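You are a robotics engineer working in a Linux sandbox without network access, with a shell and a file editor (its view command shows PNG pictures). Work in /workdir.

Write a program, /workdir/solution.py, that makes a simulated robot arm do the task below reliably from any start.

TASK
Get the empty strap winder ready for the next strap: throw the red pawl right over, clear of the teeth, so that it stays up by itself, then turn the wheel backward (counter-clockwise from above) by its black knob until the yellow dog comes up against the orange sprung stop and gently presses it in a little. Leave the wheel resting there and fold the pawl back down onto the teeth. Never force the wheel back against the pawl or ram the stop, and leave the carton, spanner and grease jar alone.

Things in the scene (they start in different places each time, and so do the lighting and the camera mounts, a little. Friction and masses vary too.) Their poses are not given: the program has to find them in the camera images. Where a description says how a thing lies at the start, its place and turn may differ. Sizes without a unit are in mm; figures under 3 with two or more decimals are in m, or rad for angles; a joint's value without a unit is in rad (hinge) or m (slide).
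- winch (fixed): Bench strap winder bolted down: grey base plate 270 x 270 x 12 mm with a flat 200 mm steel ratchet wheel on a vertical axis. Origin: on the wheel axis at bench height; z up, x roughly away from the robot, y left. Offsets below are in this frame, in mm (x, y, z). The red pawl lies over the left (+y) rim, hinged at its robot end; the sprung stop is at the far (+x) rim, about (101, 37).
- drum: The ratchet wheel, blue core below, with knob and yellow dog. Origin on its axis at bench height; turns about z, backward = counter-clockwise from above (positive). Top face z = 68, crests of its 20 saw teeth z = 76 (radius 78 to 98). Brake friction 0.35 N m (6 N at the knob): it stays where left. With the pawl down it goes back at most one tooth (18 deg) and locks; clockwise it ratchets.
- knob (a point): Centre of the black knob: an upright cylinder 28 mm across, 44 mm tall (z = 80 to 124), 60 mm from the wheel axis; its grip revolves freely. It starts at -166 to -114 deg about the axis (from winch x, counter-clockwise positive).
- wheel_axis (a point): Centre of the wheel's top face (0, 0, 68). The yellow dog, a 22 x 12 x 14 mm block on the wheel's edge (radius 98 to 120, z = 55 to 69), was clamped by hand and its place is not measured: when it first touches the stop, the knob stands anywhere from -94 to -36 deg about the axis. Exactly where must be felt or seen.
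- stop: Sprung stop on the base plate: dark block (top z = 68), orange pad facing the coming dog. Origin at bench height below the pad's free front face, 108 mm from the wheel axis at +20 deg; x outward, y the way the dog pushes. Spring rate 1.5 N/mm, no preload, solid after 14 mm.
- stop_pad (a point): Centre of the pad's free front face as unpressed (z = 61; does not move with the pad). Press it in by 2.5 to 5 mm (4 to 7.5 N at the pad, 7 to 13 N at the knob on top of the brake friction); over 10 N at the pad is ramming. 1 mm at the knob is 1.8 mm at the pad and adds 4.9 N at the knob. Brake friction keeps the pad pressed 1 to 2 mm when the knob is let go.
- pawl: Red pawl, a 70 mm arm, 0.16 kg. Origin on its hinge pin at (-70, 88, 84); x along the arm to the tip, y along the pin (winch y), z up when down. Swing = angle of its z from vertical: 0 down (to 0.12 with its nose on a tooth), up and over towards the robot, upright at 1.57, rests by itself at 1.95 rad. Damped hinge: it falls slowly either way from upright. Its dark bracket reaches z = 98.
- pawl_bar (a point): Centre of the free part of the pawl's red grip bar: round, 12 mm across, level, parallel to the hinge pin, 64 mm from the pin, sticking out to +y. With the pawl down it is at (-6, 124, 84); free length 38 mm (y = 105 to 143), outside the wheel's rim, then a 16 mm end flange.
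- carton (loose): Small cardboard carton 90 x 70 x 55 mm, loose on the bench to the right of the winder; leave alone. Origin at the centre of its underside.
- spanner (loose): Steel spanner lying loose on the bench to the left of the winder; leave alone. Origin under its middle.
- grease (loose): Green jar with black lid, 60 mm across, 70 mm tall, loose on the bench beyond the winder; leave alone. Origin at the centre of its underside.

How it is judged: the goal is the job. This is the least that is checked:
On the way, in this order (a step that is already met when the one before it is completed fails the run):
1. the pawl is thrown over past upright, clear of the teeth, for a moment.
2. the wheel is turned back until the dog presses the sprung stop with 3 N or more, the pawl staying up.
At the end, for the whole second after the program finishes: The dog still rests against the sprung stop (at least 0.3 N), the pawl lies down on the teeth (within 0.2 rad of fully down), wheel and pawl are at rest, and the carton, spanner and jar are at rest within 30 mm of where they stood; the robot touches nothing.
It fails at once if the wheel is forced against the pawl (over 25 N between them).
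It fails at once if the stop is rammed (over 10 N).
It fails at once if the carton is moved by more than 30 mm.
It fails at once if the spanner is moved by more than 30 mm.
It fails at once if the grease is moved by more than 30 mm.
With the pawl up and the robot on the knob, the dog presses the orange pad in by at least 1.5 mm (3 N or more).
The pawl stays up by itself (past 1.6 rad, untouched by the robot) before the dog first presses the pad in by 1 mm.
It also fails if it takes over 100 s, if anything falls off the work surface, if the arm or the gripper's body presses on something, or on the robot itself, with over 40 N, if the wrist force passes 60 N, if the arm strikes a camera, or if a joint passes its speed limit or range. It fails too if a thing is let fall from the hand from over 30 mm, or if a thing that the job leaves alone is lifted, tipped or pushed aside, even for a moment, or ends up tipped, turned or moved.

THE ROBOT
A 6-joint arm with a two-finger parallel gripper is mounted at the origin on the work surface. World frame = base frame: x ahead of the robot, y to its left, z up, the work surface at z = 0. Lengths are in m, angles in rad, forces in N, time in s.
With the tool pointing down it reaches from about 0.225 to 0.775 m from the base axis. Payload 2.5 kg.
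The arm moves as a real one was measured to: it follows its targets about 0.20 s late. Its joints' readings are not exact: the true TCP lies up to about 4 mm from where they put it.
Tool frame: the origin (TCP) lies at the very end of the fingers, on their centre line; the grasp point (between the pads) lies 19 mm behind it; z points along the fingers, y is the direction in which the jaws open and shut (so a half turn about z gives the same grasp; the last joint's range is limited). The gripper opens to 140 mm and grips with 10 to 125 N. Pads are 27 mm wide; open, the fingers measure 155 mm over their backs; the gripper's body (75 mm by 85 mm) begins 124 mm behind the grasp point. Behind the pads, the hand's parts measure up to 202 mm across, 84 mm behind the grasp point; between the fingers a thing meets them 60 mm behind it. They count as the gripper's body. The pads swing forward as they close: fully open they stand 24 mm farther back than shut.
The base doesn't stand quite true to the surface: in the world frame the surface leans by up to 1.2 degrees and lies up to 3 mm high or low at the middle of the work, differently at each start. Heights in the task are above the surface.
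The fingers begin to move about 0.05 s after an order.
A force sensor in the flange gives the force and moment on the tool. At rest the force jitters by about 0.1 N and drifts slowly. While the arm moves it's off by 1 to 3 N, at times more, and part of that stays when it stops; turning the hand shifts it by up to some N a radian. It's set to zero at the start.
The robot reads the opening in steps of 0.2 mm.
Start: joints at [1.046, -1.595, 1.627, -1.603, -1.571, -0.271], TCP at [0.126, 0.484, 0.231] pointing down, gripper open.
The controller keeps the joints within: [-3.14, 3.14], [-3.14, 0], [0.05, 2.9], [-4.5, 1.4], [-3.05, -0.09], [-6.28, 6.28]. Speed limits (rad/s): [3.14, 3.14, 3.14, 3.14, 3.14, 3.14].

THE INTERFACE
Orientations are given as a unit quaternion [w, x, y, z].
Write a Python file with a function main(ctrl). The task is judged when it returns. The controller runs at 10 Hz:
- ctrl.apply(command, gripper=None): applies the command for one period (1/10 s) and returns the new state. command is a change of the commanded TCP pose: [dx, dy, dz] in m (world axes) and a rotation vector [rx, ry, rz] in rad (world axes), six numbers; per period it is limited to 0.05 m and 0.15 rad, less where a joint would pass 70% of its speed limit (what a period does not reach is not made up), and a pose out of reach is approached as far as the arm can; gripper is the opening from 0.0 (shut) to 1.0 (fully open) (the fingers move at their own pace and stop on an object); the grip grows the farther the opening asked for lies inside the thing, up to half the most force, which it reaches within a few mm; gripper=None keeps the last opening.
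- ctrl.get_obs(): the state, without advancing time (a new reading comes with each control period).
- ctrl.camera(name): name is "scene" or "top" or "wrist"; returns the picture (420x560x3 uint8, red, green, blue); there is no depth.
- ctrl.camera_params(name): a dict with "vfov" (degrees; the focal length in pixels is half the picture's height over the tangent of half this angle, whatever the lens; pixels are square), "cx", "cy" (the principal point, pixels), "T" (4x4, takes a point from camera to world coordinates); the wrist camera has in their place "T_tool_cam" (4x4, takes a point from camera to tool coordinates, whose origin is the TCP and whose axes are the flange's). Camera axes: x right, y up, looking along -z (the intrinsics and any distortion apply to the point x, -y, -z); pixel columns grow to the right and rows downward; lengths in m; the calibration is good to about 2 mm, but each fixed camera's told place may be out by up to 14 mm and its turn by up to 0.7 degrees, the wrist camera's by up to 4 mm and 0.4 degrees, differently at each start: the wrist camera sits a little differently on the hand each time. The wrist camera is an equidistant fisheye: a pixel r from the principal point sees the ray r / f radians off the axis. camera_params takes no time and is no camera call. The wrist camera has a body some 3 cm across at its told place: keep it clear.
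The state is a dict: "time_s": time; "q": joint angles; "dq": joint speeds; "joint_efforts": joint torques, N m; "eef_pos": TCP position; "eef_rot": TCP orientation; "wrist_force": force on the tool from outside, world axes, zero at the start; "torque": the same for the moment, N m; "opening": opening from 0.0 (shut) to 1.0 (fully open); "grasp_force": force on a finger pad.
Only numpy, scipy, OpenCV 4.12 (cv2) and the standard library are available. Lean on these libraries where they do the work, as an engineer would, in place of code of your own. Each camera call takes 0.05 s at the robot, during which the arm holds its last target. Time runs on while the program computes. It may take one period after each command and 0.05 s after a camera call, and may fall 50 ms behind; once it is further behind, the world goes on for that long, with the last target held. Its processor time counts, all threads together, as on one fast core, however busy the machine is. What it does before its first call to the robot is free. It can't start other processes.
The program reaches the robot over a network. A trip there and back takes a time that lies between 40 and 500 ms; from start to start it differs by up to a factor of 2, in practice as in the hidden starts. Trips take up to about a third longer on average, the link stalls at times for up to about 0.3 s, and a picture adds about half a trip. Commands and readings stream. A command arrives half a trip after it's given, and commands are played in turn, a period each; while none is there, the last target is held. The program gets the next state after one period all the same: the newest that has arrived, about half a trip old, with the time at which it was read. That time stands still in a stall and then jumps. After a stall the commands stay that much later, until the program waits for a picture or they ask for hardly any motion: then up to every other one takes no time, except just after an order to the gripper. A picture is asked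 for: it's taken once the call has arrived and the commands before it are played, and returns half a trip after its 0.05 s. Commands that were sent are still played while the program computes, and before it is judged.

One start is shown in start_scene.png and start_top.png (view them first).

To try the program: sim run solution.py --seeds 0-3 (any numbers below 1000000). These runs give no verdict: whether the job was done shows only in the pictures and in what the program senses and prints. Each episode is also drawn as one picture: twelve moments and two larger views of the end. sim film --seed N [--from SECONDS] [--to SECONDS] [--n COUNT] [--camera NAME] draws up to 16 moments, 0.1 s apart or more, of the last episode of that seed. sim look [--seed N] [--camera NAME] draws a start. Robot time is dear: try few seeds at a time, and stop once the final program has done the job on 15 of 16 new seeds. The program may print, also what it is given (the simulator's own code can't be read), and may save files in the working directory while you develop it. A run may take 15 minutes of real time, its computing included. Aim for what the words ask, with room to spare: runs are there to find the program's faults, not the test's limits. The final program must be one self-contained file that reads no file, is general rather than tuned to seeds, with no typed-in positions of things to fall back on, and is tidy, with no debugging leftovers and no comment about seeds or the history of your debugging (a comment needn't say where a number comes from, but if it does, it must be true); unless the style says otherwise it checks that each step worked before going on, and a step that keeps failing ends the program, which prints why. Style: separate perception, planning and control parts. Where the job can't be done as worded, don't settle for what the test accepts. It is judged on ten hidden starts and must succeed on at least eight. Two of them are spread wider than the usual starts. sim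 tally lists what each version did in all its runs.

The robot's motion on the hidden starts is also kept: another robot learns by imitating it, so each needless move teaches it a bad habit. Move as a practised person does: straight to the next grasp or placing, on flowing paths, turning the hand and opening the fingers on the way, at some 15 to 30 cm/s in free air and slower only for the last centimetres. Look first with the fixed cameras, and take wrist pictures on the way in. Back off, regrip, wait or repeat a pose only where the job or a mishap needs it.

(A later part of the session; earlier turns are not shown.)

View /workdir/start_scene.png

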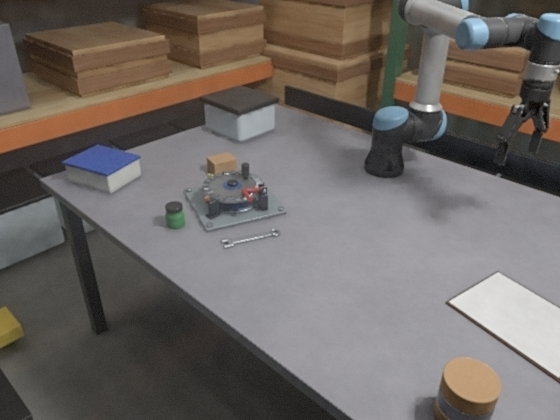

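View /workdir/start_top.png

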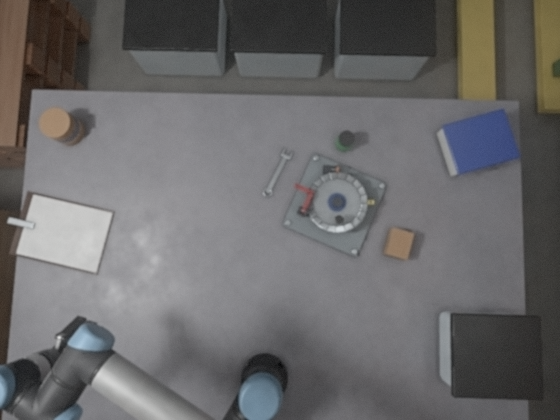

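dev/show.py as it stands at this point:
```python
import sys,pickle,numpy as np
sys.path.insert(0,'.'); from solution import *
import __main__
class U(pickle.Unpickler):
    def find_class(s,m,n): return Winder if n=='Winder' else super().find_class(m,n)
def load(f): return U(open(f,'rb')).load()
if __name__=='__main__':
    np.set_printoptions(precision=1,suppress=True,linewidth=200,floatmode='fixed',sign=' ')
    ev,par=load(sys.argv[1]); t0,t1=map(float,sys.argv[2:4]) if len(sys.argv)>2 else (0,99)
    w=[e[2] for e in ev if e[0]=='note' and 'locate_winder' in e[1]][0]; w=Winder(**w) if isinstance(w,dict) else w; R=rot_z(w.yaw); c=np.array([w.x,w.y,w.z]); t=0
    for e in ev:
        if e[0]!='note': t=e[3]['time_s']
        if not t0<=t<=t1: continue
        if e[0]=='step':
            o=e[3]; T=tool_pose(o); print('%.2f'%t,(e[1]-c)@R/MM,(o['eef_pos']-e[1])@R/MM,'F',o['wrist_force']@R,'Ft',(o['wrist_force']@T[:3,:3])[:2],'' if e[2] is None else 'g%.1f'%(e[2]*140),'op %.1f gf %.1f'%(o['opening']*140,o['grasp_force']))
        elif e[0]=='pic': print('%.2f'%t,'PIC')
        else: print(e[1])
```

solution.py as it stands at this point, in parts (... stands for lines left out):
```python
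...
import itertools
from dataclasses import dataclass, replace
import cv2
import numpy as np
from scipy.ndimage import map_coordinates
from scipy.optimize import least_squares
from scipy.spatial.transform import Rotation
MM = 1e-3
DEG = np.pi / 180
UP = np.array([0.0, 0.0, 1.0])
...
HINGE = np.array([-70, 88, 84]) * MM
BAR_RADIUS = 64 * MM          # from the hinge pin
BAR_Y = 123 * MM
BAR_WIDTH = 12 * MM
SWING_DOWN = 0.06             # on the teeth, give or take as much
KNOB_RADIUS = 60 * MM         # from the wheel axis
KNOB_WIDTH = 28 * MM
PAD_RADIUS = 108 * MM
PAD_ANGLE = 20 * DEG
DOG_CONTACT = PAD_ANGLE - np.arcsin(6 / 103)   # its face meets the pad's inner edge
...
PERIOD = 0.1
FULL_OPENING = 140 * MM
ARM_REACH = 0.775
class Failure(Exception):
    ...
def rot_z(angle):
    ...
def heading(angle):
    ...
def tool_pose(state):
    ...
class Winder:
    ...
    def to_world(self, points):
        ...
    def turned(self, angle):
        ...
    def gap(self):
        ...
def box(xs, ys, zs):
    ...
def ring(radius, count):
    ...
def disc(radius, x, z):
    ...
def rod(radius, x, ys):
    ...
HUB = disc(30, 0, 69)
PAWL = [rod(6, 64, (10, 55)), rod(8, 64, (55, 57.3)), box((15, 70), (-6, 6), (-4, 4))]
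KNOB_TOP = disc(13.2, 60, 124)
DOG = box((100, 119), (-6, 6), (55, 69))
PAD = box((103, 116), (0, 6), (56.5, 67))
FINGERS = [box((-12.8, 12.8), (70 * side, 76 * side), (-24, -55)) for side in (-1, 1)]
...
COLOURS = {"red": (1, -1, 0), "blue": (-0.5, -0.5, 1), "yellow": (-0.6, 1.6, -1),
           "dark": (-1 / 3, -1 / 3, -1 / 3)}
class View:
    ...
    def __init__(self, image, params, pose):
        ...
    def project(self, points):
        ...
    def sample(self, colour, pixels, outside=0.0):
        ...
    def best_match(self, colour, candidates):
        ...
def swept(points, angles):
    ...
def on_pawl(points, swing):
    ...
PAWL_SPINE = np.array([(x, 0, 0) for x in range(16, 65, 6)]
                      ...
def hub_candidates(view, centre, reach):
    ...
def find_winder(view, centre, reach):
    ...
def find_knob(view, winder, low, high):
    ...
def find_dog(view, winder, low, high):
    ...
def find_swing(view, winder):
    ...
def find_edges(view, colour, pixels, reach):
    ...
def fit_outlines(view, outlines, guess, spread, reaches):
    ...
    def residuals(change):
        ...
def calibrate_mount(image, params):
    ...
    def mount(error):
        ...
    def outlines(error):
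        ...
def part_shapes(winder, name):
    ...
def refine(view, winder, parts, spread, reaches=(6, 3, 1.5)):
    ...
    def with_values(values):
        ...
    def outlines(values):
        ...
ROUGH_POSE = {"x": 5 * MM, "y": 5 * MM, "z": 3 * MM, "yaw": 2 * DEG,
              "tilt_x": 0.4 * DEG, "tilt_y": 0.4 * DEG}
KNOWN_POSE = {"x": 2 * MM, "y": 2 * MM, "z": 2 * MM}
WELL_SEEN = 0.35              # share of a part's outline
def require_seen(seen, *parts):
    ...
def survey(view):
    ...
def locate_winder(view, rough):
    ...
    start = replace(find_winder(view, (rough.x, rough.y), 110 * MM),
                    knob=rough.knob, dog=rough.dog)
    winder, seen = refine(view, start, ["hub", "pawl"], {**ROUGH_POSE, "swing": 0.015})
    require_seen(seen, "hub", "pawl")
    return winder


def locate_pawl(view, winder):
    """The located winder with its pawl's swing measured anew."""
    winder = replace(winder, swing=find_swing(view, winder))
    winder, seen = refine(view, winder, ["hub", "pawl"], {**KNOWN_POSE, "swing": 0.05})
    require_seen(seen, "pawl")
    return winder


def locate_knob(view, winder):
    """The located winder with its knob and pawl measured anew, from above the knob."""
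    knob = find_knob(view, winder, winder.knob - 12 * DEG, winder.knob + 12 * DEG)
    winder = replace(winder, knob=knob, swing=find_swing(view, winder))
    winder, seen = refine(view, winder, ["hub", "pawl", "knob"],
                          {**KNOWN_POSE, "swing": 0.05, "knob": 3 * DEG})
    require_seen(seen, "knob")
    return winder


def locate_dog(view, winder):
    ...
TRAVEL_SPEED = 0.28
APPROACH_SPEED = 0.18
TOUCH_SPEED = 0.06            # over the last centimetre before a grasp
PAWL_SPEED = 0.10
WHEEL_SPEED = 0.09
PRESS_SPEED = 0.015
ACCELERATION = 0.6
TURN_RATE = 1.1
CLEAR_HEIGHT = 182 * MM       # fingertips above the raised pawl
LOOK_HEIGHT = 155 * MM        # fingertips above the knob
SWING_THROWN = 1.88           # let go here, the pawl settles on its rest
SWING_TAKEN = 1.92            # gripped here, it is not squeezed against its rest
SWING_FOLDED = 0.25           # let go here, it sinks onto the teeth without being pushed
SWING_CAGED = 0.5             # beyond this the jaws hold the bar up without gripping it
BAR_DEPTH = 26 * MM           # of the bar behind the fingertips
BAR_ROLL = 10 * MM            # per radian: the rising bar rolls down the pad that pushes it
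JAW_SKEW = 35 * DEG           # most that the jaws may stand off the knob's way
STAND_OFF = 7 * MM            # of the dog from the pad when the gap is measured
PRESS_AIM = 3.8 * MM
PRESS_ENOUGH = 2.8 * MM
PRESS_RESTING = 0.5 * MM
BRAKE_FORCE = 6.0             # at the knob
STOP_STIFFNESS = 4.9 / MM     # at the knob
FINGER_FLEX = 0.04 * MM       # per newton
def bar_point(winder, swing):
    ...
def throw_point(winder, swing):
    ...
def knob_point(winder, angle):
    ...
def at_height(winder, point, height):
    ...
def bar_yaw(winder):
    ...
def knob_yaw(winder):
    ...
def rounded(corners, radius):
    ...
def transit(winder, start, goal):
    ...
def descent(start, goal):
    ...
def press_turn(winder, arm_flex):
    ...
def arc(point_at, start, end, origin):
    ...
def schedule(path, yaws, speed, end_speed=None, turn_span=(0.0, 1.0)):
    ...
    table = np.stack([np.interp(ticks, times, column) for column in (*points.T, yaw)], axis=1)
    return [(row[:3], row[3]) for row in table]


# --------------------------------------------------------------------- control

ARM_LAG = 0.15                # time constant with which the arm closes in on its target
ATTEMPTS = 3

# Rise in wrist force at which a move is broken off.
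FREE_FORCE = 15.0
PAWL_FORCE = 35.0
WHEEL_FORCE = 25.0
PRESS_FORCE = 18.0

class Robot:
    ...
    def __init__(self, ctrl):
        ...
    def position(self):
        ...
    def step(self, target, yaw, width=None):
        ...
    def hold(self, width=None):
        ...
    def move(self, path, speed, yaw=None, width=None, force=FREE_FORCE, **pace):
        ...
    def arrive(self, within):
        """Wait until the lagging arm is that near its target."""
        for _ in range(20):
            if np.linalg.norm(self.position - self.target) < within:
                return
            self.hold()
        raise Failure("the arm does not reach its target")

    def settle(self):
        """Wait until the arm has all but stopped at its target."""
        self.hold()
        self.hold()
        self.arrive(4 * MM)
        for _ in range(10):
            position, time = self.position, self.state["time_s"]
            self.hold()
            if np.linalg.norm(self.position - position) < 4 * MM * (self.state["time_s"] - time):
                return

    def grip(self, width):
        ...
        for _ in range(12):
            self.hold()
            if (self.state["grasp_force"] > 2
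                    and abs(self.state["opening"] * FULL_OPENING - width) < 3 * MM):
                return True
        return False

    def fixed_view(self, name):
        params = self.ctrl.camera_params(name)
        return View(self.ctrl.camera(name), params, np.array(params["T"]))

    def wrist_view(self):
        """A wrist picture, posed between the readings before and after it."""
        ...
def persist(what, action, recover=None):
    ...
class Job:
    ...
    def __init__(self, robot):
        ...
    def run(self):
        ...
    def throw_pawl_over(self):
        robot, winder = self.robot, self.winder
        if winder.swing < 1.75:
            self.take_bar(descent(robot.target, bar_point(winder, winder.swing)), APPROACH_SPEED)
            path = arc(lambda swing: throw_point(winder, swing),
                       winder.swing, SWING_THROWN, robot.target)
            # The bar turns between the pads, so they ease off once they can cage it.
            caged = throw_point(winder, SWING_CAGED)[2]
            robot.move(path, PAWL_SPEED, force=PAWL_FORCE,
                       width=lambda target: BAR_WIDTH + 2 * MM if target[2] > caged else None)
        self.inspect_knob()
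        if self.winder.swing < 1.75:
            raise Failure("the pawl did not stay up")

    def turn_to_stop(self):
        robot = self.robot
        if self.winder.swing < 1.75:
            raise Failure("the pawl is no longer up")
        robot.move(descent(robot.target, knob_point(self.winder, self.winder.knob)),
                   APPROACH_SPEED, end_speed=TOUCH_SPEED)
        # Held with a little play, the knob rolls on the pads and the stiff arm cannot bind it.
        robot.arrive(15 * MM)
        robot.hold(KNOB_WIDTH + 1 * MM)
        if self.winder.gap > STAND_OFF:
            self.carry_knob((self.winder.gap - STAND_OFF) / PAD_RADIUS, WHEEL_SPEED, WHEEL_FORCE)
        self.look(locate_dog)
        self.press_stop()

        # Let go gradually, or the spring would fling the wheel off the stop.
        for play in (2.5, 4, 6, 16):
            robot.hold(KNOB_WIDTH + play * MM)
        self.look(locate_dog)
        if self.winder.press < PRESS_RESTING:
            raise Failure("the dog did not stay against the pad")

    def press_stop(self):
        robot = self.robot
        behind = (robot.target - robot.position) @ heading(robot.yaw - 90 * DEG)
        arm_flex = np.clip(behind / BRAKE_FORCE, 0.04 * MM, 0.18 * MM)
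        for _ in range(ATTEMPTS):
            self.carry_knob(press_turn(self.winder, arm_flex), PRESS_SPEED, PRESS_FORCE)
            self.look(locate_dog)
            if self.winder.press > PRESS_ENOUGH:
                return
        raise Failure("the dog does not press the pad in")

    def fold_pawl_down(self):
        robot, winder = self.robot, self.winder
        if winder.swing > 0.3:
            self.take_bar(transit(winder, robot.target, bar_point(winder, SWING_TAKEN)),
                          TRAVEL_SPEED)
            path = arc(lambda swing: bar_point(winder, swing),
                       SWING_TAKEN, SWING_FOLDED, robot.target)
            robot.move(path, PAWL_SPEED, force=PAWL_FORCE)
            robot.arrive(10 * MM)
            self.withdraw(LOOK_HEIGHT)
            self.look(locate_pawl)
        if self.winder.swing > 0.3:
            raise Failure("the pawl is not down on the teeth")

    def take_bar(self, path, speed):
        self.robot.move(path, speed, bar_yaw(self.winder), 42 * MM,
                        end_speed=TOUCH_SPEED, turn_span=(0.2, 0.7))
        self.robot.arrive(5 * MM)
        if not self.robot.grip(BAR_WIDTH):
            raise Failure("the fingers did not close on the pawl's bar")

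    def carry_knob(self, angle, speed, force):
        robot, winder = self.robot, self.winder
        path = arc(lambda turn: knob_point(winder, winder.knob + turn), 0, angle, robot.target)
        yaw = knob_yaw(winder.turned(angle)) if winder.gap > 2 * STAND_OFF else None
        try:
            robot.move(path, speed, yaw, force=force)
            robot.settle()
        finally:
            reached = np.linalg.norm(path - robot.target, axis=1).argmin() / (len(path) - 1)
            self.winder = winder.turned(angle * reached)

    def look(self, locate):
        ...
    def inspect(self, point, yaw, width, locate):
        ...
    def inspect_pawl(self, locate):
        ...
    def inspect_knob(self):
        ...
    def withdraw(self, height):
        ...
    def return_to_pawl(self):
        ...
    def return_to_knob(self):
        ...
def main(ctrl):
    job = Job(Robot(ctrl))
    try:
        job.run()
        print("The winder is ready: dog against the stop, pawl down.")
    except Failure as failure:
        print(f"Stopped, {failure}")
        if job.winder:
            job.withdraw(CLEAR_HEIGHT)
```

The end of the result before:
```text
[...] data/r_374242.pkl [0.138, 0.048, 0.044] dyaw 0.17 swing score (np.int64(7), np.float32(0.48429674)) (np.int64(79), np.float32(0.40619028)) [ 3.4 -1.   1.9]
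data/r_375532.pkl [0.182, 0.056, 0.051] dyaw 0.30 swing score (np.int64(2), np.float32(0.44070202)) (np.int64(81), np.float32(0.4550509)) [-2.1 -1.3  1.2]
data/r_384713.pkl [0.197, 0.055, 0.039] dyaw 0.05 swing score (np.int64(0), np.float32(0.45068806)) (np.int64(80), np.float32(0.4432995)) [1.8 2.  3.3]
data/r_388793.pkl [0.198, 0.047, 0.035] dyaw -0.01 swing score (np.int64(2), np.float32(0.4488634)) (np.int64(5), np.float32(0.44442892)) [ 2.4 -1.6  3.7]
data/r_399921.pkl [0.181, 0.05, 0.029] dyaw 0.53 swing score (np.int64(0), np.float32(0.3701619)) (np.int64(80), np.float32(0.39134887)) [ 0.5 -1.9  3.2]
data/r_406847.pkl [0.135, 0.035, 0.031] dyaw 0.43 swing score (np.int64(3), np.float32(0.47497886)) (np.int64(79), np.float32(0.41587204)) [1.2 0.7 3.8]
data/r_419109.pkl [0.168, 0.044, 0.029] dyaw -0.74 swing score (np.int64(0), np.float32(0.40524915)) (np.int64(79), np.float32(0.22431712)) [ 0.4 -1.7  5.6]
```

```bash
cd /workdir; python3 - <<'E'
s=open('solution.py').read()
def rep(a,b,n=1):
    global s
    assert s.count(a)==n,(a,s.count(a))
    s=s.replace(a,b)
rep('''        self.hold()
        self.hold()
        self.arrive(4 * MM)
        for _ in range(10):
            position, time = self.position, self.state["time_s"]
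            self.hold()
            if np.linalg.norm(self.position - position) < 4 * MM * (self.state["time_s"] - time):
                return
''','''        self.arrive(4 * MM)
        for waited in range(1, 12):
            position, time = self.position, self.state["time_s"]
            self.hold()
            way, elapsed = np.linalg.norm(self.position - position), self.state["time_s"] - time
            if waited >= at_least and way < STILL_SPEED * elapsed:
                return
''')
rep("def settle(self):","def settle(self, at_least=1):")
rep('"""Wait until the arm has all but stopped at its target."""','"""Wait at_least that many periods, and until the arm has all but stopped."""')
rep("ATTEMPTS = 3\n","STILL_SPEED = 4 * MM\nATTEMPTS = 3\n")
a=s.index('    def grip('); b=s.index('    def fixed_view')
s=s[:a]+'''    def grip(self, name, width):
        """Close lightly on the thing of that width once the arm is there."""
        self.arrive(5 * MM)
        self.hold(width - 1 * MM)
        for _ in range(12):
            self.hold()
            squeeze = width - self.state["opening"] * FULL_OPENING
            if self.state["grasp_force"] > 2 and -0.5 * MM < squeeze < 3 * MM:
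                return
        raise Failure(f"the fingers did not close on the {name}")

'''+s[b:]
rep('''        self.robot.arrive(5 * MM)
        if not self.robot.grip(BAR_WIDTH):
            raise Failure("the fingers did not close on the pawl's bar")
''','''        self.robot.grip("pawl's bar", BAR_WIDTH)
''')
a=s.index('    def turn_to_stop'); b=s.index('    def fold_pawl_down')
s=s[:a]+'''    def turn_to_stop(self):
        robot, winder = self.robot, self.winder
        if not winder.pawl_up:
            raise Failure("the pawl is no longer up")
        robot.move(descent(robot.target, knob_point(winder, winder.knob)),
                   APPROACH_SPEED, end_speed=TOUCH_SPEED)
        if winder.gap > STAND_OFF:
            # With a little play the knob rolls on the pads, and the stiff arm cannot bind it.
            robot.arrive(15 * MM)
            robot.hold(KNOB_WIDTH + 1 * MM)
            angle = (winder.gap - STAND_OFF) / PAD_RADIUS
            self.carry_knob(angle, WHEEL_SPEED, WHEEL_FORCE, knob_yaw(winder.turned(angle)))
        robot.grip("knob", KNOB_WIDTH)
        robot.settle()
        self.look(locate_dog)
        self.press_stop()

        # Let go gradually, or the spring would fling the wheel off the stop.
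        for play in (1, 3, 5, 16):
            robot.hold(KNOB_WIDTH + play * MM)
        self.look(locate_dog)
        if self.winder.press < PRESS_RESTING:
            raise Failure("the dog did not stay against the pad")

    def press_stop(self):
        robot = self.robot
        # The brake holds the hand short of its target, which shows how soft the arm is here.
        short = (robot.target - robot.position) @ heading(robot.yaw - 90 * DEG)
        arm_flex = np.clip(short / BRAKE_FORCE, 0.04 * MM, 0.18 * MM)
        for _ in range(ATTEMPTS):
            self.carry_knob(press_turn(self.winder, arm_flex), PRESS_SPEED, PRESS_FORCE)
            robot.settle(at_least=3)
            self.look(locate_dog)
            if self.winder.press > PRESS_ENOUGH:
                return
        raise Failure("the dog does not press the pad in")

'''+s[b:]
rep("def carry_knob(self, angle, speed, force):","def carry_knob(self, angle, speed, force, yaw=None):")
rep("        yaw = knob_yaw(winder.turned(angle)) if winder.gap > 2 * STAND_OFF else None\n","")
rep('''            robot.move(path, speed, yaw, force=force)
            robot.settle()
''','''            robot.move(path, speed, yaw, force=force)
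''')
rep("if winder.swing < 1.75:","if not winder.pawl_up:")
rep("if self.winder.swing < 1.75:","if not self.winder.pawl_up:")
rep("if winder.swing > 0.3:","if winder.pawl_up:")
rep("if self.winder.swing > 0.3:","if not self.winder.pawl_down:")
rep('''    @property
    def gap(''','''    @property
    def pawl_up(self):
        return self.swing > 1.75

    @property
    def pawl_down(self):
        return self.swing < 0.2

    @property
    def gap(''')
open('solution.py','w').write(s)
E
cat > dev/t8.py <<'E'
import sys,glob; sys.path.insert(0,'dev')
from show import *
import solution
for f in sorted(glob.glob('data/r_*')):
    ev,par=load(f); W=[e for e in ev if e[0]=='pic' and e[1]=='wrist']; M=calibrate_mount(W[0][2],par['wrist'])
    I=[i for i,e in enumerate(ev) if e[0]=='note' and 'locate_pawl' in e[1]]
    if not I: continue
    e=[e for e in ev[:I[0]] if e[0]=='pic'][-1]; w=Winder(**[e[2] for e in ev[:I[0]] if e[0]=='note' and len(e)>2][-1])
    v=View(e[2],par['wrist'],(.33*tool_pose(e[4])+.67*tool_pose(e[3]))@M)
    print(f,find_swing(v,w),[round(refine(v,replace(w,swing=s),['hub','pawl'],{**KNOWN_POSE,'swing':sp})[0].swing,3) for sp in (.05,.15) for s in (0,.2,.35)])
E
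python3 dev/t8.py
cat solution.py dev/logger.py - > dev/fault.py <<'E'

_n={'bar':0,'throw':0,'press':0,'fold':0,'rest':0}
_tb=Job.take_bar
def _take(s,path,speed):
    global SWING_THROWN,SWING_FOLDED,PRESS_RESTING
    _n['bar']+=1; k=_n['bar']
    if k==1: path=path+np.linspace(0,1,len(path))[:,None]*.04*heading(s.winder.yaw+np.pi/2)
    SWING_THROWN=1.2 if k==2 else 1.88
    SWING_FOLDED=1.75 if k==4 else .25
    _tb(s,path,speed)
Job.take_bar=_take
_ps=Job.press_stop
def _p(s):
    global PRESS_RESTING,PRESS_AIM
    _n['press']+=1; PRESS_RESTING=.01 if _n['press']==1 else .0005
    _ps(s)
Job.press_stop=_p
E
sim run dev/fault.py --seeds 15
```

```text
data/r_342362.pkl 0.07500000000000001 [np.float64(0.093), np.float64(0.123), np.float64(0.151), np.float64(0.108), np.float64(0.109), np.float64(0.114)]
data/r_362720.pkl 0.0 [np.float64(0.086), np.float64(0.112), np.float64(0.132), np.float64(0.098), np.float64(0.101), np.float64(0.102)]
data/r_374242.pkl 0.1 [np.float64(0.099), np.float64(0.121), np.float64(0.139), np.float64(0.112), np.float64(0.113), np.float64(0.117)]
data/r_375532.pkl 0.0 [np.float64(0.082), np.float64(0.109), np.float64(0.128), np.float64(0.094), np.float64(0.097), np.float64(0.101)]
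data/r_384713.pkl 0.0 [np.float64(0.085), np.float64(0.111), np.float64(0.134), np.float64(0.098), np.float64(0.1), np.float64(0.102)]
data/r_399921.pkl 0.0 [np.float64(0.029), np.float64(0.058), np.float64(0.079), np.float64(0.033), np.float64(0.039), np.float64(0.042)]
data/r_406847.pkl 0.025 [np.float64(0.06), np.float64(0.116), np.float64(0.146), np.float64(0.076), np.float64(0.09), np.float64(0.098)]
data/r_419109.pkl 0.0 [np.float64(0.034), np.float64(0.058), np.float64(0.077), np.float64(0.037), np.float64(0.041), np.float64(0.042)]
seed 15: ran (43.52 s, 0.05 s of it while the program computed)
  peaks (forces smoothed over 0.04 s; joint_speed as a share of its limit): {'wrist_N': 19.65, 'joint_speed': 0.43}
  printed:
      0.4 survey xyz 534.3 157.5 0.0 yaw -21.50 tilt 0.00 0.00 sw 0.060 knob -134.50 dog -75.25 gap 173.25 press 0.00
      3.2 locate_winder xyz 534.4 146.5 -1.1 yaw -21.62 tilt -0.01 0.04 sw 0.072 knob -134.50 dog -75.25 gap 173.25 press 0.00
    Trying again to throw the pawl over: the fingers did not close on the pawl's bar
      8.3 locate_pawl xyz 534.9 147.4 0.2 yaw -21.62 tilt -0.01 0.04 sw 0.107 knob -134.50 dog -75.25 gap 173.25 press 0.00
     12.5 locate_knob xyz 535.3 148.8 0.2 yaw -21.62 tilt -0.01 0.04 sw 0.131 knob -136.27 dog -75.25 gap 173.25 press 0.00
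    Trying again to throw the pawl over: the pawl did not stay up
     14.4 locate_pawl xyz 534.9 147.5 0.0 yaw -21.62 tilt -0.01 0.04 sw 0.105 knob -136.27 dog -75.25 gap 173.25 press 0.00
     19.1 locate_knob xyz 535.2 148.8 0.0 yaw -21.62 tilt -0.01 0.04 sw 1.957 knob -136.21 dog -75.25 gap 173.25 press 0.00
     22.4 locate_dog xyz 536.5 148.9 2.0 yaw -21.67 tilt -0.01 0.04 sw 1.957 knob -47.96 dog 12.83 gap 7.22 press 0.00
     23.5 locate_dog xyz 536.6 148.9 1.9 yaw -21.67 tilt -0.01 0.04 sw 1.957 knob -41.19 dog 18.47 gap -3.41 press 3.42
     24.1 locate_dog xyz 536.4 148.8 2.1 yaw -21.67 tilt -0.01 0.04 sw 1.957 knob -41.19 dog 17.67 gap -1.91 press 2.05
    Trying again to turn the wheel to its stop: the dog did not stay against the pad
     26.1 locate_knob xyz 536.6 148.6 -0.7 yaw -21.67 tilt -0.01 0.04 sw 1.954 knob -44.30 dog 17.67 gap -1.91 press 2.05
     27.7 locate_dog xyz 536.5 148.8 1.7 yaw -21.67 tilt -0.01 0.04 sw 1.954 knob -44.30 dog 17.71 gap -1.98 press 2.03
     28.4 locate_dog xyz 536.6 148.8 1.8 yaw -21.67 tilt -0.01 0.04 sw 1.954 knob -42.95 dog 18.06 gap -2.63 press 2.55
     29.1 locate_dog xyz 536.7 148.8 2.0 yaw -21.67 tilt -0.01 0.04 sw 1.954 knob -42.09 dog 18.60 gap -3.66 press 3.57
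     29.7 locate_dog xyz 536.4 148.8 2.0 yaw -21.67 tilt -0.01 0.04 sw 1.954 knob -42.09 dog 17.67 gap -1.90 press 1.98
     33.7 locate_pawl xyz 534.3 147.0 1.3 yaw -21.67 tilt -0.01 0.04 sw 1.947 knob -42.09 dog 17.67 gap -1.90 press 1.98
    Trying again to fold the pawl down: the pawl is not down on the teeth
     35.3 locate_pawl xyz 534.4 146.8 -1.3 yaw -21.67 tilt -0.01 0.04 sw 1.984 knob -42.09 dog 17.67 gap -1.90 press 1.98
     40.0 locate_pawl xyz 534.5 146.8 0.3 yaw -21.67 tilt -0.01 0.04 sw 0.101 knob -42.09 dog 17.67 gap -1.90 press 1.98
    The winder is ready: dog against the stop, pawl down.
    done at 40.05
     42.2 locate_dog xyz 536.7 148.6 1.6 yaw -21.67 tilt -0.01 0.04 sw 0.101 knob -42.09 dog 17.75 gap -2.05 press 2.21
    data/r_371689.pkl
seed 15 drawn, picture: /workdir/pics/film_19_15.png
1 run
```

```bash
cd /workdir; python3 - <<'E'
s=open('solution.py').read()
def rep(a,b,n=1):
    global s
    assert s.count(a)==n,(a,s.count(a))
    s=s.replace(a,b)
rep('"swing": 0.05','"swing": 0.15',2)
rep('''            if self.winder.press > PRESS_ENOUGH:
''','''            if self.winder.press > PRESS_ENOUGH:
                print(f"The dog presses the pad in by {self.winder.press / MM:.1f} mm.")
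''')
rep('''        print("The winder is ready: dog against the stop, pawl down.")''','''        print(f"The winder is ready: the pad stayed {job.winder.press / MM:.1f} mm in, "
              f"the pawl lies at {job.winder.swing:.2f} rad.")''')
open('solution.py','w').write(s)
E
cat -n solution.py; python3 -m pyflakes solution.py; awk 'length>100' solution.py
```

```text
     1	"""Ready the strap winder: pawl up, wheel back to the sprung stop, pawl down."""
     2	import itertools
     3	from dataclasses import dataclass, replace
     4	
     5	import cv2
     6	import numpy as np
     7	from scipy.ndimage import map_coordinates
     8	from scipy.optimize import least_squares
     9	from scipy.spatial.transform import Rotation
    10	
    11	MM = 1e-3
    12	DEG = np.pi / 180
    13	UP = np.array([0.0, 0.0, 1.0])
    14	
    15	# The winder, in its own frame.
    16	HINGE = np.array([-70, 88, 84]) * MM
    17	BAR_RADIUS = 64 * MM          # from the hinge pin
    18	BAR_Y = 123 * MM
    19	BAR_WIDTH = 12 * MM
    20	SWING_DOWN = 0.06             # on the teeth, give or take as much
    21	KNOB_RADIUS = 60 * MM         # from the wheel axis
    22	KNOB_WIDTH = 28 * MM
    23	PAD_RADIUS = 108 * MM
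    24	PAD_ANGLE = 20 * DEG
    25	DOG_CONTACT = PAD_ANGLE - np.arcsin(6 / 103)   # its face meets the pad's inner edge
    26	
    27	# The robot.
    28	PERIOD = 0.1
    29	FULL_OPENING = 140 * MM
    30	ARM_REACH = 0.775
    31	
    32	
    33	class Failure(Exception):
    34	    """A step did not work; the message says why."""
    35	
    36	
    37	def rot_z(angle):
    38	    c, s = np.cos(angle), np.sin(angle)
    39	    return np.array([[c, -s, 0], [s, c, 0], [0, 0, 1]])
    40	
    41	
    42	def heading(angle):
    43	    return np.array([np.cos(angle), np.sin(angle), 0.0])
    44	
    45	
    46	def tool_pose(state):
    47	    pose = np.eye(4)
    48	    pose[:3, :3] = Rotation.from_quat(np.roll(state["eef_rot"], -1)).as_matrix()
    49	    pose[:3, 3] = state["eef_pos"]
    50	    return pose
    51	
    52	
    53	@dataclass(frozen=True)
    54	class Winder:
    55	    """Pose of the winder in the world, and the state of its moving parts."""
    56	    x: float
    57	    y: float
    58	    z: float
    59	    yaw: float
    60	    tilt_x: float = 0.0
    61	    tilt_y: float = 0.0
    62	    swing: float = SWING_DOWN
    63	    knob: float = 0.0
    64	    dog: float = 0.0
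    65	    press: float = 0.0
    66	
    67	    def to_world(self, points):
    68	        tilt = cv2.Rodrigues(np.array([self.tilt_x, self.tilt_y, 0.0]))[0]
    69	        return np.asarray(points) @ (tilt @ rot_z(self.yaw)).T + (self.x, self.y, self.z)
    70	
    71	    def turned(self, angle):
    72	        return replace(self, knob=self.knob + angle, dog=self.dog + angle)
    73	
    74	    @property
    75	    def pawl_up(self):
    76	        return self.swing > 1.75
    77	
    78	    @property
    79	    def pawl_down(self):
    80	        return self.swing < 0.2
    81	
    82	    @property
    83	    def gap(self):
    84	        """Way of the dog to the unpressed pad; negative when it presses."""
    85	        return (DOG_CONTACT - self.dog) * PAD_RADIUS
    86	
    87	
    88	# ------------------------------------------------------------------ perception
    89	
    90	def box(xs, ys, zs):
    91	    return np.array(list(itertools.product(xs, ys, zs)), float) * MM
    92	
    93	
    94	def ring(radius, count):
    95	    angles = np.linspace(0, 2 * np.pi, count, endpoint=False)
    96	    return radius * np.cos(angles), radius * np.sin(angles)
    97	
    98	
    99	def disc(radius, x, z):
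   100	    return np.array([(x + a, b, z) for a, b in zip(*ring(radius, 40))]) * MM
   101	
   102	
   103	def rod(radius, x, ys):
   104	    return np.array([(x + a, y, b) for y in ys for a, b in zip(*ring(radius, 20))]) * MM
   105	
   106	
   107	# Convex visible parts, each in the frame of the body that carries it.
   108	HUB = disc(30, 0, 69)
   109	PAWL = [rod(6, 64, (10, 55)), rod(8, 64, (55, 57.3)), box((15, 70), (-6, 6), (-4, 4))]
   110	KNOB_TOP = disc(13.2, 60, 124)
   111	DOG = box((100, 119), (-6, 6), (55, 69))
   112	PAD = box((103, 116), (0, 6), (56.5, 67))
   113	FINGERS = [box((-12.8, 12.8), (70 * side, 76 * side), (-24, -55)) for side in (-1, 1)]
   114	
   115	# Weights of red, green and blue that make each part stand out from grey.
   116	COLOURS = {"red": (1, -1, 0), "blue": (-0.5, -0.5, 1), "yellow": (-0.6, 1.6, -1),
   117	           "dark": (-1 / 3, -1 / 3, -1 / 3)}
   118	
   119	
   120	class View:
   121	    """A white-balanced picture with its camera model."""
   122	
   123	    def __init__(self, image, params, pose):
   124	        self.pose = pose
   125	        self.fisheye = "T_tool_cam" in params
   126	        self.focal = image.shape[0] / 2 / np.tan(params["vfov"] * DEG / 2)
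   127	        self.centre = np.array([params["cx"], params["cy"]])
   128	        bench = np.median(image[100:240:4, 120:440:4].reshape(-1, 3), axis=0)
   129	        smooth = cv2.GaussianBlur(image.astype(np.float32), (0, 0), 0.6)
   130	        self.maps = {name: smooth @ (np.array(weights) / bench).astype(np.float32)
   131	                     for name, weights in COLOURS.items()}
   132	
   133	    def project(self, points):
   134	        ray = (points - self.pose[:3, 3]) @ self.pose[:3, :3] * (1, -1, -1)
   135	        if self.fisheye:
   136	            off_axis = np.maximum(np.hypot(ray[..., 0], ray[..., 1]), 1e-9)
   137	            scale = np.arctan2(off_axis, ray[..., 2]) / off_axis
   138	        else:
   139	            scale = 1 / ray[..., 2]
   140	        return self.centre + self.focal * ray[..., :2] * scale[..., None]
   141	
   142	    def sample(self, colour, pixels, outside=0.0):
   143	        return map_coordinates(self.maps[colour], [pixels[..., 1], pixels[..., 0]],
   144	                               order=1, cval=outside)
   145	
   146	    def best_match(self, colour, candidates):
   147	        """Which set of world points shows most of the colour, and by how much it stands out."""
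   148	        scores = self.sample(colour, self.project(np.array(candidates))).mean(axis=1)
   149	        return scores.argmax(), scores.max() - np.median(scores)
   150	
   151	
   152	def swept(points, angles):
   153	    """The points turned about z by each of the angles."""
   154	    c, s = np.cos(angles)[:, None], np.sin(angles)[:, None]
   155	    x, y, z = points.T
   156	    return np.stack([c * x - s * y, s * x + c * y, z + 0 * c], axis=-1)
   157	
   158	
   159	def on_pawl(points, swing):
   160	    c, s = np.cos(swing), np.sin(swing)
   161	    return points @ np.array([[c, 0, s], [0, 1, 0], [-s, 0, c]]) + HINGE
   162	
   163	
   164	PAWL_SPINE = np.array([(x, 0, 0) for x in range(16, 65, 6)]
   165	                      + [(64, y, 0) for y in range(6, 55, 6)]) * MM
   166	
   167	
   168	def hub_candidates(view, centre, reach):
   169	    """World (x, y) and contrast of the likeliest blue rings within reach of centre."""
   170	    cell = reach / 150
   171	    ticks = np.arange(-150, 151) * cell
   172	    plan = np.stack(np.meshgrid(centre[0] + ticks, centre[1] + ticks, 69 * MM), axis=-1)[:, :, 0]
   173	    blue = view.sample("blue", view.project(plan))
   174	    near = ticks[abs(ticks) < 44 * MM]
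   175	    radius = np.hypot(*np.meshgrid(near, near)) / MM
   176	    cap, hub, wheel = (cv2.filter2D(blue, -1, band / band.sum()) for band in
   177	                       (radius < 12, abs(radius - 23.5) < 5.5, abs(radius - 37.5) < 5.5))
   178	    contrast = hub - np.maximum(cap, wheel)
   179	    peaks = contrast == cv2.dilate(contrast, np.ones((21, 21)))
   180	    best = np.argsort(-contrast[peaks])[:6]
   181	    return zip(plan[peaks][best, :2], contrast[peaks][best])
   182	
   183	
   184	def find_winder(view, centre, reach):
   185	    """Rough pose of the winder: a blue hub with the lowered red pawl at its side."""
   186	    yaws = np.arange(-180, 180, 0.5) * DEG
   187	    spines = swept(on_pawl(PAWL_SPINE, SWING_DOWN), yaws)
   188	    found = []
   189	    for (x, y), blue in hub_candidates(view, centre, reach):
   190	        index, red = view.best_match("red", spines + (x, y, 0))
   191	        if blue > 0.02 and red > 0.08:
   192	            found.append((blue * red, Winder(x, y, 0.0, yaws[index])))
   193	    if not found:
   194	        raise Failure("no blue hub with a red pawl beside it in the picture")
   195	    return max(found, key=lambda pair: pair[0])[1]
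   196	
   197	
   198	def find_knob(view, winder, low, high):
   199	    """Angle of the knob, searched between low and high."""
   200	    angles = np.arange(low, high, 0.5 * DEG)
   201	    patches = swept(box((52, 60, 68), (-8, 0, 8), (122,)), angles)
   202	    return angles[view.best_match("dark", winder.to_world(patches))[0]]
   203	
   204	
   205	def find_dog(view, winder, low, high):
   206	    """Angle of the dog, searched between low and high."""
   207	    angles = np.arange(low, high, 0.25 * DEG)
   208	    patches = swept(box((103, 109, 115), (-4, 0, 4), (67,)), angles)
   209	    index, score = view.best_match("yellow", winder.to_world(patches))
   210	    if score < 0.03:
   211	        raise Failure("the yellow dog is not in the picture")
   212	    return angles[index]
   213	
   214	
   215	def find_swing(view, winder):
   216	    """Swing of the pawl, searched over its whole range."""
   217	    swings = np.arange(0, 2.05, 0.025)
   218	    spines = [winder.to_world(on_pawl(PAWL_SPINE, swing)) for swing in swings]
   219	    index, score = view.best_match("red", spines)
   220	    if score < 0.06:
   221	        raise Failure("the red pawl is not in the picture")
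   222	    return swings[index]
   223	
   224	
   225	def find_edges(view, colour, pixels, reach):
   226	    """Look for the colour's edge across the outline of a convex part.
   227	
   228	    Returns the weights that mix the part's vertices into outline points, the
   229	    outward normals there, the edge pixels found and the share of points with one.
   230	    """
   231	    start = cv2.convexHull(pixels.astype(np.float32), returnPoints=False)[:, 0]
   232	    end = np.roll(start, -1)
   233	    sides = pixels[end] - pixels[start]
   234	    lengths = np.linalg.norm(sides, axis=1)
   235	    marks = np.r_[0, np.cumsum(lengths)]
   236	    along = np.arange(0.75, marks[-1], 1.5)
   237	    side = np.searchsorted(marks, along) - 1
   238	    share = (along - marks[side]) / lengths[side]
   239	    rows = np.arange(len(along))
   240	    mix = np.zeros((len(along), len(pixels)))
   241	    mix[rows, start[side]], mix[rows, end[side]] = 1 - share, share
   242	    points = mix @ pixels
   243	    normals = sides[side, ::-1] * (1, -1) / lengths[side, None]
   244	
   245	    offsets = np.arange(-reach - 1.5, reach + 1.6, 0.5)
   246	    profile = view.sample(colour, points[:, None] + normals[:, None] * offsets[:, None], np.nan)
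   247	    fall = np.nan_to_num(profile[:, :-2] - profile[:, 2:])
   248	    window = fall[:, 2:-2].argmax(axis=1)[:, None] + np.arange(5)
   249	    fall = fall[rows[:, None], window]
   250	    peak = fall[:, 2]
   251	    weights = np.maximum(fall - peak[:, None] / 2, 1e-9)
   252	    shift = (weights * offsets[1:-1][window]).sum(axis=1) / weights.sum(axis=1)
   253	    seen = peak > max(0.025, 0.3 * np.percentile(peak, 80))
   254	    edges = points + normals * shift[:, None]
   255	    return mix[seen], normals[seen], edges[seen], np.mean(seen & (abs(shift) < 1))
   256	
   257	
   258	def fit_outlines(view, outlines, guess, spread, reaches):
   259	    """Adjust parameters until outlines(parameters), a list of (colour, pixels),
   260	    lies on the picture's edges. Returns them and the share of each outline seen."""
   261	    def residuals(change):
   262	        misses = np.concatenate([
   263	            ((mix @ pixels - edges) * normals).sum(axis=1) for (_, pixels), (mix, normals, edges, _)
   264	            in zip(outlines(guess + change * spread), matches)]) * 3 / reach
   265	        return np.r_[np.sign(misses) * np.sqrt(np.log1p(misses ** 2)) * reach / 3, change]
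   266	
   267	    change = np.zeros(len(guess))
   268	    for reach in reaches:
   269	        matches = [find_edges(view, *part, reach) for part in outlines(guess + change * spread)]
   270	        change = least_squares(residuals, change, method="lm", ftol=1e-3, max_nfev=60).x
   271	    return guess + change * spread, [match[3] for match in matches]
   272	
   273	
   274	def calibrate_mount(image, params):
   275	    """The wrist camera's pose on the tool, corrected by the fully open fingertips."""
   276	    told = np.array(params["T_tool_cam"])
   277	    view = View(image, params, told)
   278	
   279	    def mount(error):
   280	        pose = told.copy()
   281	        pose[:3, 3] += error[:3]
   282	        pose[:3, :3] = cv2.Rodrigues(error[3:])[0] @ told[:3, :3]
   283	        return pose
   284	
   285	    def outlines(error):
   286	        view.pose = mount(error)
   287	        return [("dark", view.project(finger)) for finger in FINGERS]
   288	
   289	    spread = np.array([3 * MM] * 3 + [0.2 * DEG] * 3)
   290	    error, seen = fit_outlines(view, outlines, np.zeros(6), spread, (12, 5, 2.5, 1.5))
   291	    return mount(error) if min(seen) > 0.35 else told
   292	
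   293	
   294	def part_shapes(winder, name):
   295	    """Colour and vertices, in the winder's frame, of each piece of the named part."""
   296	    if name == "hub":
   297	        return [("blue", HUB)]
   298	    if name == "pawl":
   299	        return [("red", on_pawl(piece, winder.swing)) for piece in PAWL]
   300	    if name == "knob":
   301	        return [("dark", KNOB_TOP @ rot_z(winder.knob).T)]
   302	    if name == "dog":
   303	        return [("yellow", DOG @ rot_z(winder.dog).T)]
   304	    return [("red", (PAD + (0, winder.press, 0)) @ rot_z(PAD_ANGLE).T)]
   305	
   306	
   307	def refine(view, winder, parts, spread, reaches=(6, 3, 1.5)):
   308	    """Fit the fields named in spread to the outlines of the parts.
   309	
   310	    Returns the new winder and the share of each part's outline that was seen."""
   311	    def with_values(values):
   312	        return replace(winder, **dict(zip(spread, values)))
   313	
   314	    def outlines(values):
   315	        trial = with_values(values)
   316	        colours, shapes = zip(*(piece for name in parts for piece in part_shapes(trial, name)))
   317	        pixels = view.project(trial.to_world(np.vstack(shapes)))
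   318	        return list(zip(colours, np.split(pixels, np.cumsum([len(shape) for shape in shapes]))))
   319	
   320	    guess = np.array([getattr(winder, field) for field in spread])
   321	    values, shares = fit_outlines(view, outlines, guess, np.array(list(spread.values())), reaches)
   322	    shares = iter(shares)
   323	    seen = {name: max([next(shares) for _ in part_shapes(winder, name)]) for name in parts}
   324	    return with_values(values), seen
   325	
   326	
   327	# How far each field may be off before a fit: at first sight, and afterwards.
   328	ROUGH_POSE = {"x": 5 * MM, "y": 5 * MM, "z": 3 * MM, "yaw": 2 * DEG,
   329	              "tilt_x": 0.4 * DEG, "tilt_y": 0.4 * DEG}
   330	KNOWN_POSE = {"x": 2 * MM, "y": 2 * MM, "z": 2 * MM}
< truncated lines 331-461 >
...tart, goal):
   462	    """Up from start, across clear of the winder and down onto goal."""
   463	    rise = [at_height(winder, start, CLEAR_HEIGHT)] if start[2] < winder.z + CLEAR_HEIGHT else []
   464	    over = at_height(winder, goal, CLEAR_HEIGHT if rise else CLEAR_HEIGHT + 20 * MM)
   465	    return rounded([start, *rise, over, goal], 35 * MM if rise else 150 * MM)
   466	
   467	
   468	def descent(start, goal):
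   469	    """Down onto goal, lined up with it on the way."""
   470	    return rounded([start, goal + 45 * MM * UP, goal], 30 * MM)
   471	
   472	
   473	def press_turn(winder, arm_flex):
   474	    """Angle to carry the hand through so that the dog presses the pad as wanted.
   475	
   476	    arm_flex is how far the arm yields per newton; that much of its way is lost."""
   477	    stretch = 1 + STOP_STIFFNESS * (arm_flex + FINGER_FLEX)
   478	    return (max(winder.gap, 0) + (PRESS_AIM - max(-winder.gap, 0)) * stretch) / PAD_RADIUS
   479	
   480	
   481	def arc(point_at, start, end, origin):
   482	    """The path of point_at from start to end, moved so as to begin at origin."""
   483	    path = np.array([point_at(angle) for angle in np.linspace(start, end, 60)])
   484	    return path - path[0] + origin
   485	
   486	
   487	def schedule(path, yaws, speed, end_speed=None, turn_span=(0.0, 1.0)):
   488	    """Positions and yaws, one for each period, that run the path from rest to rest."""
   489	    marks = np.r_[0, np.cumsum(np.linalg.norm(np.diff(path, axis=0), axis=1))]
   490	    way, step = np.linspace(0, max(marks[-1], 1e-6), 200, retstep=True)
   491	    points = np.stack([np.interp(way, marks, axis) for axis in path.T], axis=1)
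   492	    phase = np.clip((way / way[-1] - turn_span[0]) / (turn_span[1] - turn_span[0]), 0, 1)
   493	    yaw = yaws[0] + (yaws[1] - yaws[0]) * phase ** 2 * (3 - 2 * phase)
   494	
   495	    bend = np.linalg.norm(np.gradient(np.gradient(points, step, axis=0), step, axis=0), axis=1)
   496	    limit = np.minimum(speed, np.sqrt(1.5 * ACCELERATION / (bend + 1e-6)))
   497	    limit = np.minimum(limit, TURN_RATE / (abs(np.gradient(yaw, step)) + 1e-6))
   498	    if end_speed:
   499	        limit[way > way[-1] - 10 * MM] = np.minimum(limit[way > way[-1] - 10 * MM], end_speed)
   500	    limit[[0, -1]] = 0
   501	    speeds = np.sqrt((limit ** 2 + 2 * ACCELERATION * abs(way[:, None] - way)).min(axis=1))
   502	    times = np.r_[0, np.cumsum(2 * step / (speeds[1:] + speeds[:-1]))]
   503	    ticks = np.linspace(0, times[-1], int(np.ceil(times[-1] / PERIOD)) + 1)[1:]
   504	    table = np.stack([np.interp(ticks, times, column) for column in (*points.T, yaw)], axis=1)
   505	    return [(row[:3], row[3]) for row in table]
   506	
   507	
   508	# --------------------------------------------------------------------- control
   509	
   510	ARM_LAG = 0.15                # time constant with which the arm closes in on its target
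   511	STILL_SPEED = 4 * MM
   512	ATTEMPTS = 3
   513	
   514	# Rise in wrist force at which a move is broken off.
   515	FREE_FORCE = 15.0
   516	PAWL_FORCE = 35.0
   517	WHEEL_FORCE = 25.0
   518	PRESS_FORCE = 18.0
   519	
   520	
   521	class Robot:
   522	    """The arm, pointing down, with its gripper and cameras."""
   523	
   524	    def __init__(self, ctrl):
   525	        self.ctrl = ctrl
   526	        self.state = ctrl.get_obs()
   527	        pose = tool_pose(self.state)
   528	        self.target = pose[:3, 3]
   529	        self.yaw = np.arctan2(pose[1, 0], pose[0, 0])
   530	        self.mount = calibrate_mount(ctrl.camera("wrist"), ctrl.camera_params("wrist"))
   531	
   532	    @property
   533	    def position(self):
   534	        return np.array(self.state["eef_pos"])
   535	
   536	    def step(self, target, yaw, width=None):
   537	        opening = None if width is None else width / FULL_OPENING
   538	        self.state = self.ctrl.apply([*(target - self.target), 0, 0, yaw - self.yaw], opening)
   539	        self.target, self.yaw = target, yaw
   540	
   541	    def hold(self, width=None):
   542	        self.step(self.target, self.yaw, width)
   543	
   544	    def move(self, path, speed, yaw=None, width=None, force=FREE_FORCE, **pace):
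   545	        """Follow the path. width is the jaws' opening, or a function of the target giving it."""
   546	        rest = np.array(self.state["wrist_force"])
   547	        yaws = (self.yaw, self.yaw if yaw is None else yaw)
   548	        ordered = None
   549	        for target, yaw in schedule(path, yaws, speed, **pace):
   550	            wanted = width(target) if callable(width) else width
   551	            self.step(target, yaw, None if wanted == ordered else wanted)
   552	            ordered = wanted
   553	            load = np.linalg.norm(self.state["wrist_force"] - rest)
   554	            if load > force:
   555	                back = np.clip(self.position - self.target, -25 * MM, 25 * MM)
   556	                self.step(self.target + back, self.yaw)
   557	                raise Failure(f"the hand met {load:.0f} N on its way")
   558	
   559	    def arrive(self, within):
   560	        """Wait until the lagging arm is that near its target."""
   561	        for _ in range(20):
   562	            if np.linalg.norm(self.position - self.target) < within:
   563	                return
   564	            self.hold()
   565	        raise Failure("the arm does not reach its target")
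   566	
   567	    def settle(self, at_least=1):
   568	        """Wait at_least that many periods, and until the arm has all but stopped."""
   569	        self.arrive(4 * MM)
   570	        for waited in range(1, 12):
   571	            position, time = self.position, self.state["time_s"]
   572	            self.hold()
   573	            way, elapsed = np.linalg.norm(self.position - position), self.state["time_s"] - time
   574	            if waited >= at_least and way < STILL_SPEED * elapsed:
   575	                return
   576	
   577	    def grip(self, name, width):
   578	        """Close lightly on the thing of that width once the arm is there."""
   579	        self.arrive(5 * MM)
   580	        self.hold(width - 1 * MM)
   581	        for _ in range(12):
   582	            self.hold()
   583	            squeeze = width - self.state["opening"] * FULL_OPENING
   584	            if self.state["grasp_force"] > 2 and -0.5 * MM < squeeze < 3 * MM:
   585	                return
   586	        raise Failure(f"the fingers did not close on the {name}")
   587	
   588	    def fixed_view(self, name):
   589	        params = self.ctrl.camera_params(name)
   590	        return View(self.ctrl.camera(name), params, np.array(params["T"]))
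   591	
   592	    def wrist_view(self):
   593	        """A wrist picture, posed between the readings before and after it."""
   594	        before = self.state
   595	        image = self.ctrl.camera("wrist")
   596	        self.state = self.ctrl.get_obs()
   597	        elapsed = max(self.state["time_s"] - before["time_s"], PERIOD)
   598	        at_picture, at_end = np.exp(-np.array([(elapsed - 0.05) * 2 / 3, elapsed]) / ARM_LAG)
   599	        share = (at_picture - at_end) / (1 - at_end)
   600	        pose = share * tool_pose(before) + (1 - share) * tool_pose(self.state)
   601	        return View(image, self.ctrl.camera_params("wrist"), pose @ self.mount)
   602	
   603	
   604	def persist(what, action, recover=None):
   605	    """Do action, again after recover if it fails, and give up when it keeps failing."""
   606	    for attempt in range(1, ATTEMPTS + 1):
   607	        try:
   608	            return action()
   609	        except Failure as failure:
   610	            if attempt == ATTEMPTS:
   611	                raise Failure(f"could not {what}: {failure}") from None
   612	            print(f"Trying again to {what}: {failure}")
   613	            if recover:
   614	                recover()
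   615	
   616	
   617	class Job:
   618	    """The three steps of the job, each checked, and what is known of the winder."""
   619	
   620	    def __init__(self, robot):
   621	        self.robot = robot
   622	        self.winder = None
   623	
   624	    def run(self):
   625	        self.winder = persist("find the winder", lambda: survey(self.robot.fixed_view("top")))
   626	        persist("see the pawl", lambda: self.inspect_pawl(locate_winder))
   627	        persist("throw the pawl over", self.throw_pawl_over, self.return_to_pawl)
   628	        persist("turn the wheel to its stop", self.turn_to_stop, self.return_to_knob)
   629	        persist("fold the pawl down", self.fold_pawl_down, self.return_to_pawl)
   630	
   631	    def throw_pawl_over(self):
   632	        robot, winder = self.robot, self.winder
   633	        if not winder.pawl_up:
   634	            self.take_bar(descent(robot.target, bar_point(winder, winder.swing)), APPROACH_SPEED)
   635	            path = arc(lambda swing: throw_point(winder, swing),
   636	                       winder.swing, SWING_THROWN, robot.target)
   637	            # The bar turns between the pads, so they ease off once they can cage it.
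   638	            caged = throw_point(winder, SWING_CAGED)[2]
   639	            robot.move(path, PAWL_SPEED, force=PAWL_FORCE,
   640	                       width=lambda target: BAR_WIDTH + 2 * MM if target[2] > caged else None)
   641	        self.inspect_knob()
   642	        if not self.winder.pawl_up:
   643	            raise Failure("the pawl did not stay up")
   644	
   645	    def turn_to_stop(self):
   646	        robot, winder = self.robot, self.winder
   647	        if not winder.pawl_up:
   648	            raise Failure("the pawl is no longer up")
   649	        robot.move(descent(robot.target, knob_point(winder, winder.knob)),
   650	                   APPROACH_SPEED, end_speed=TOUCH_SPEED)
   651	        if winder.gap > STAND_OFF:
   652	            # With a little play the knob rolls on the pads, and the stiff arm cannot bind it.
   653	            robot.arrive(15 * MM)
   654	            robot.hold(KNOB_WIDTH + 1 * MM)
   655	            angle = (winder.gap - STAND_OFF) / PAD_RADIUS
   656	            self.carry_knob(angle, WHEEL_SPEED, WHEEL_FORCE, knob_yaw(winder.turned(angle)))
   657	        robot.grip("knob", KNOB_WIDTH)
   658	        robot.settle()
   659	        self.look(locate_dog)
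   660	        self.press_stop()
   661	
   662	        # Let go gradually, or the spring would fling the wheel off the stop.
   663	        for play in (1, 3, 5, 16):
   664	            robot.hold(KNOB_WIDTH + play * MM)
   665	        self.look(locate_dog)
   666	        if self.winder.press < PRESS_RESTING:
   667	            raise Failure("the dog did not stay against the pad")
   668	
   669	    def press_stop(self):
   670	        robot = self.robot
   671	        # The brake holds the hand short of its target, which shows how soft the arm is here.
   672	        short = (robot.target - robot.position) @ heading(robot.yaw - 90 * DEG)
   673	        arm_flex = np.clip(short / BRAKE_FORCE, 0.04 * MM, 0.18 * MM)
   674	        for _ in range(ATTEMPTS):
   675	            self.carry_knob(press_turn(self.winder, arm_flex), PRESS_SPEED, PRESS_FORCE)
   676	            robot.settle(at_least=3)
   677	            self.look(locate_dog)
   678	            if self.winder.press > PRESS_ENOUGH:
   679	                print(f"The dog presses the pad in by {self.winder.press / MM:.1f} mm.")
   680	                return
   681	        raise Failure("the dog does not press the pad in")
   682	
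   683	    def fold_pawl_down(self):
   684	        robot, winder = self.robot, self.winder
   685	        if winder.pawl_up:
   686	            self.take_bar(transit(winder, robot.target, bar_point(winder, SWING_TAKEN)),
   687	                          TRAVEL_SPEED)
   688	            path = arc(lambda swing: bar_point(winder, swing),
   689	                       SWING_TAKEN, SWING_FOLDED, robot.target)
   690	            robot.move(path, PAWL_SPEED, force=PAWL_FORCE)
   691	            robot.arrive(10 * MM)
   692	            self.withdraw(LOOK_HEIGHT)
   693	            self.look(locate_pawl)
   694	        if not self.winder.pawl_down:
   695	            raise Failure("the pawl is not down on the teeth")
   696	
   697	    def take_bar(self, path, speed):
   698	        self.robot.move(path, speed, bar_yaw(self.winder), 42 * MM,
   699	                        end_speed=TOUCH_SPEED, turn_span=(0.2, 0.7))
   700	        self.robot.grip("pawl's bar", BAR_WIDTH)
   701	
   702	    def carry_knob(self, angle, speed, force, yaw=None):
   703	        robot, winder = self.robot, self.winder
   704	        path = arc(lambda turn: knob_point(winder, winder.knob + turn), 0, angle, robot.target)
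   705	        try:
   706	            robot.move(path, speed, yaw, force=force)
   707	        finally:
   708	            reached = np.linalg.norm(path - robot.target, axis=1).argmin() / (len(path) - 1)
   709	            self.winder = winder.turned(angle * reached)
   710	
   711	    def look(self, locate):
   712	        self.robot.arrive(15 * MM)
   713	        self.winder = persist("read the wrist picture",
   714	                              lambda: locate(self.robot.wrist_view(), self.winder))
   715	
   716	    def inspect(self, point, yaw, width, locate):
   717	        path = transit(self.winder, self.robot.target, at_height(self.winder, point, LOOK_HEIGHT))
   718	        self.robot.move(path, TRAVEL_SPEED, yaw, width, turn_span=(0.15, 0.85))
   719	        self.look(locate)
   720	
   721	    def inspect_pawl(self, locate):
   722	        self.inspect(self.winder.to_world(np.array([-6, 112, 0]) * MM), bar_yaw(self.winder),
   723	                     85 * MM, locate)
   724	
   725	    def inspect_knob(self):
   726	        self.inspect(knob_point(self.winder, self.winder.knob), knob_yaw(self.winder),
   727	                     56 * MM, locate_knob)
   728	
   729	    def withdraw(self, height):
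   730	        """Let go and lift the hand straight up."""
   731	        robot = self.robot
   732	        robot.hold(44 * MM)
   733	        top = at_height(self.winder, robot.target, max(height, robot.target[2] - self.winder.z))
   734	        robot.move(np.array([robot.target, top]), TRAVEL_SPEED, force=np.inf)
   735	
   736	    def return_to_pawl(self):
   737	        self.withdraw(LOOK_HEIGHT)
   738	        self.inspect_pawl(locate_pawl)
   739	
   740	    def return_to_knob(self):
   741	        self.withdraw(LOOK_HEIGHT)
   742	        self.inspect_knob()
   743	
   744	
   745	def main(ctrl):
   746	    job = Job(Robot(ctrl))
   747	    try:
   748	        job.run()
   749	        print(f"The winder is ready: the pad stayed {job.winder.press / MM:.1f} mm in, "
   750	              f"the pawl lies at {job.winder.swing:.2f} rad.")
   751	    except Failure as failure:
   752	        print(f"Stopped, {failure}")
   753	        if job.winder:
   754	            job.withdraw(CLEAR_HEIGHT)
```

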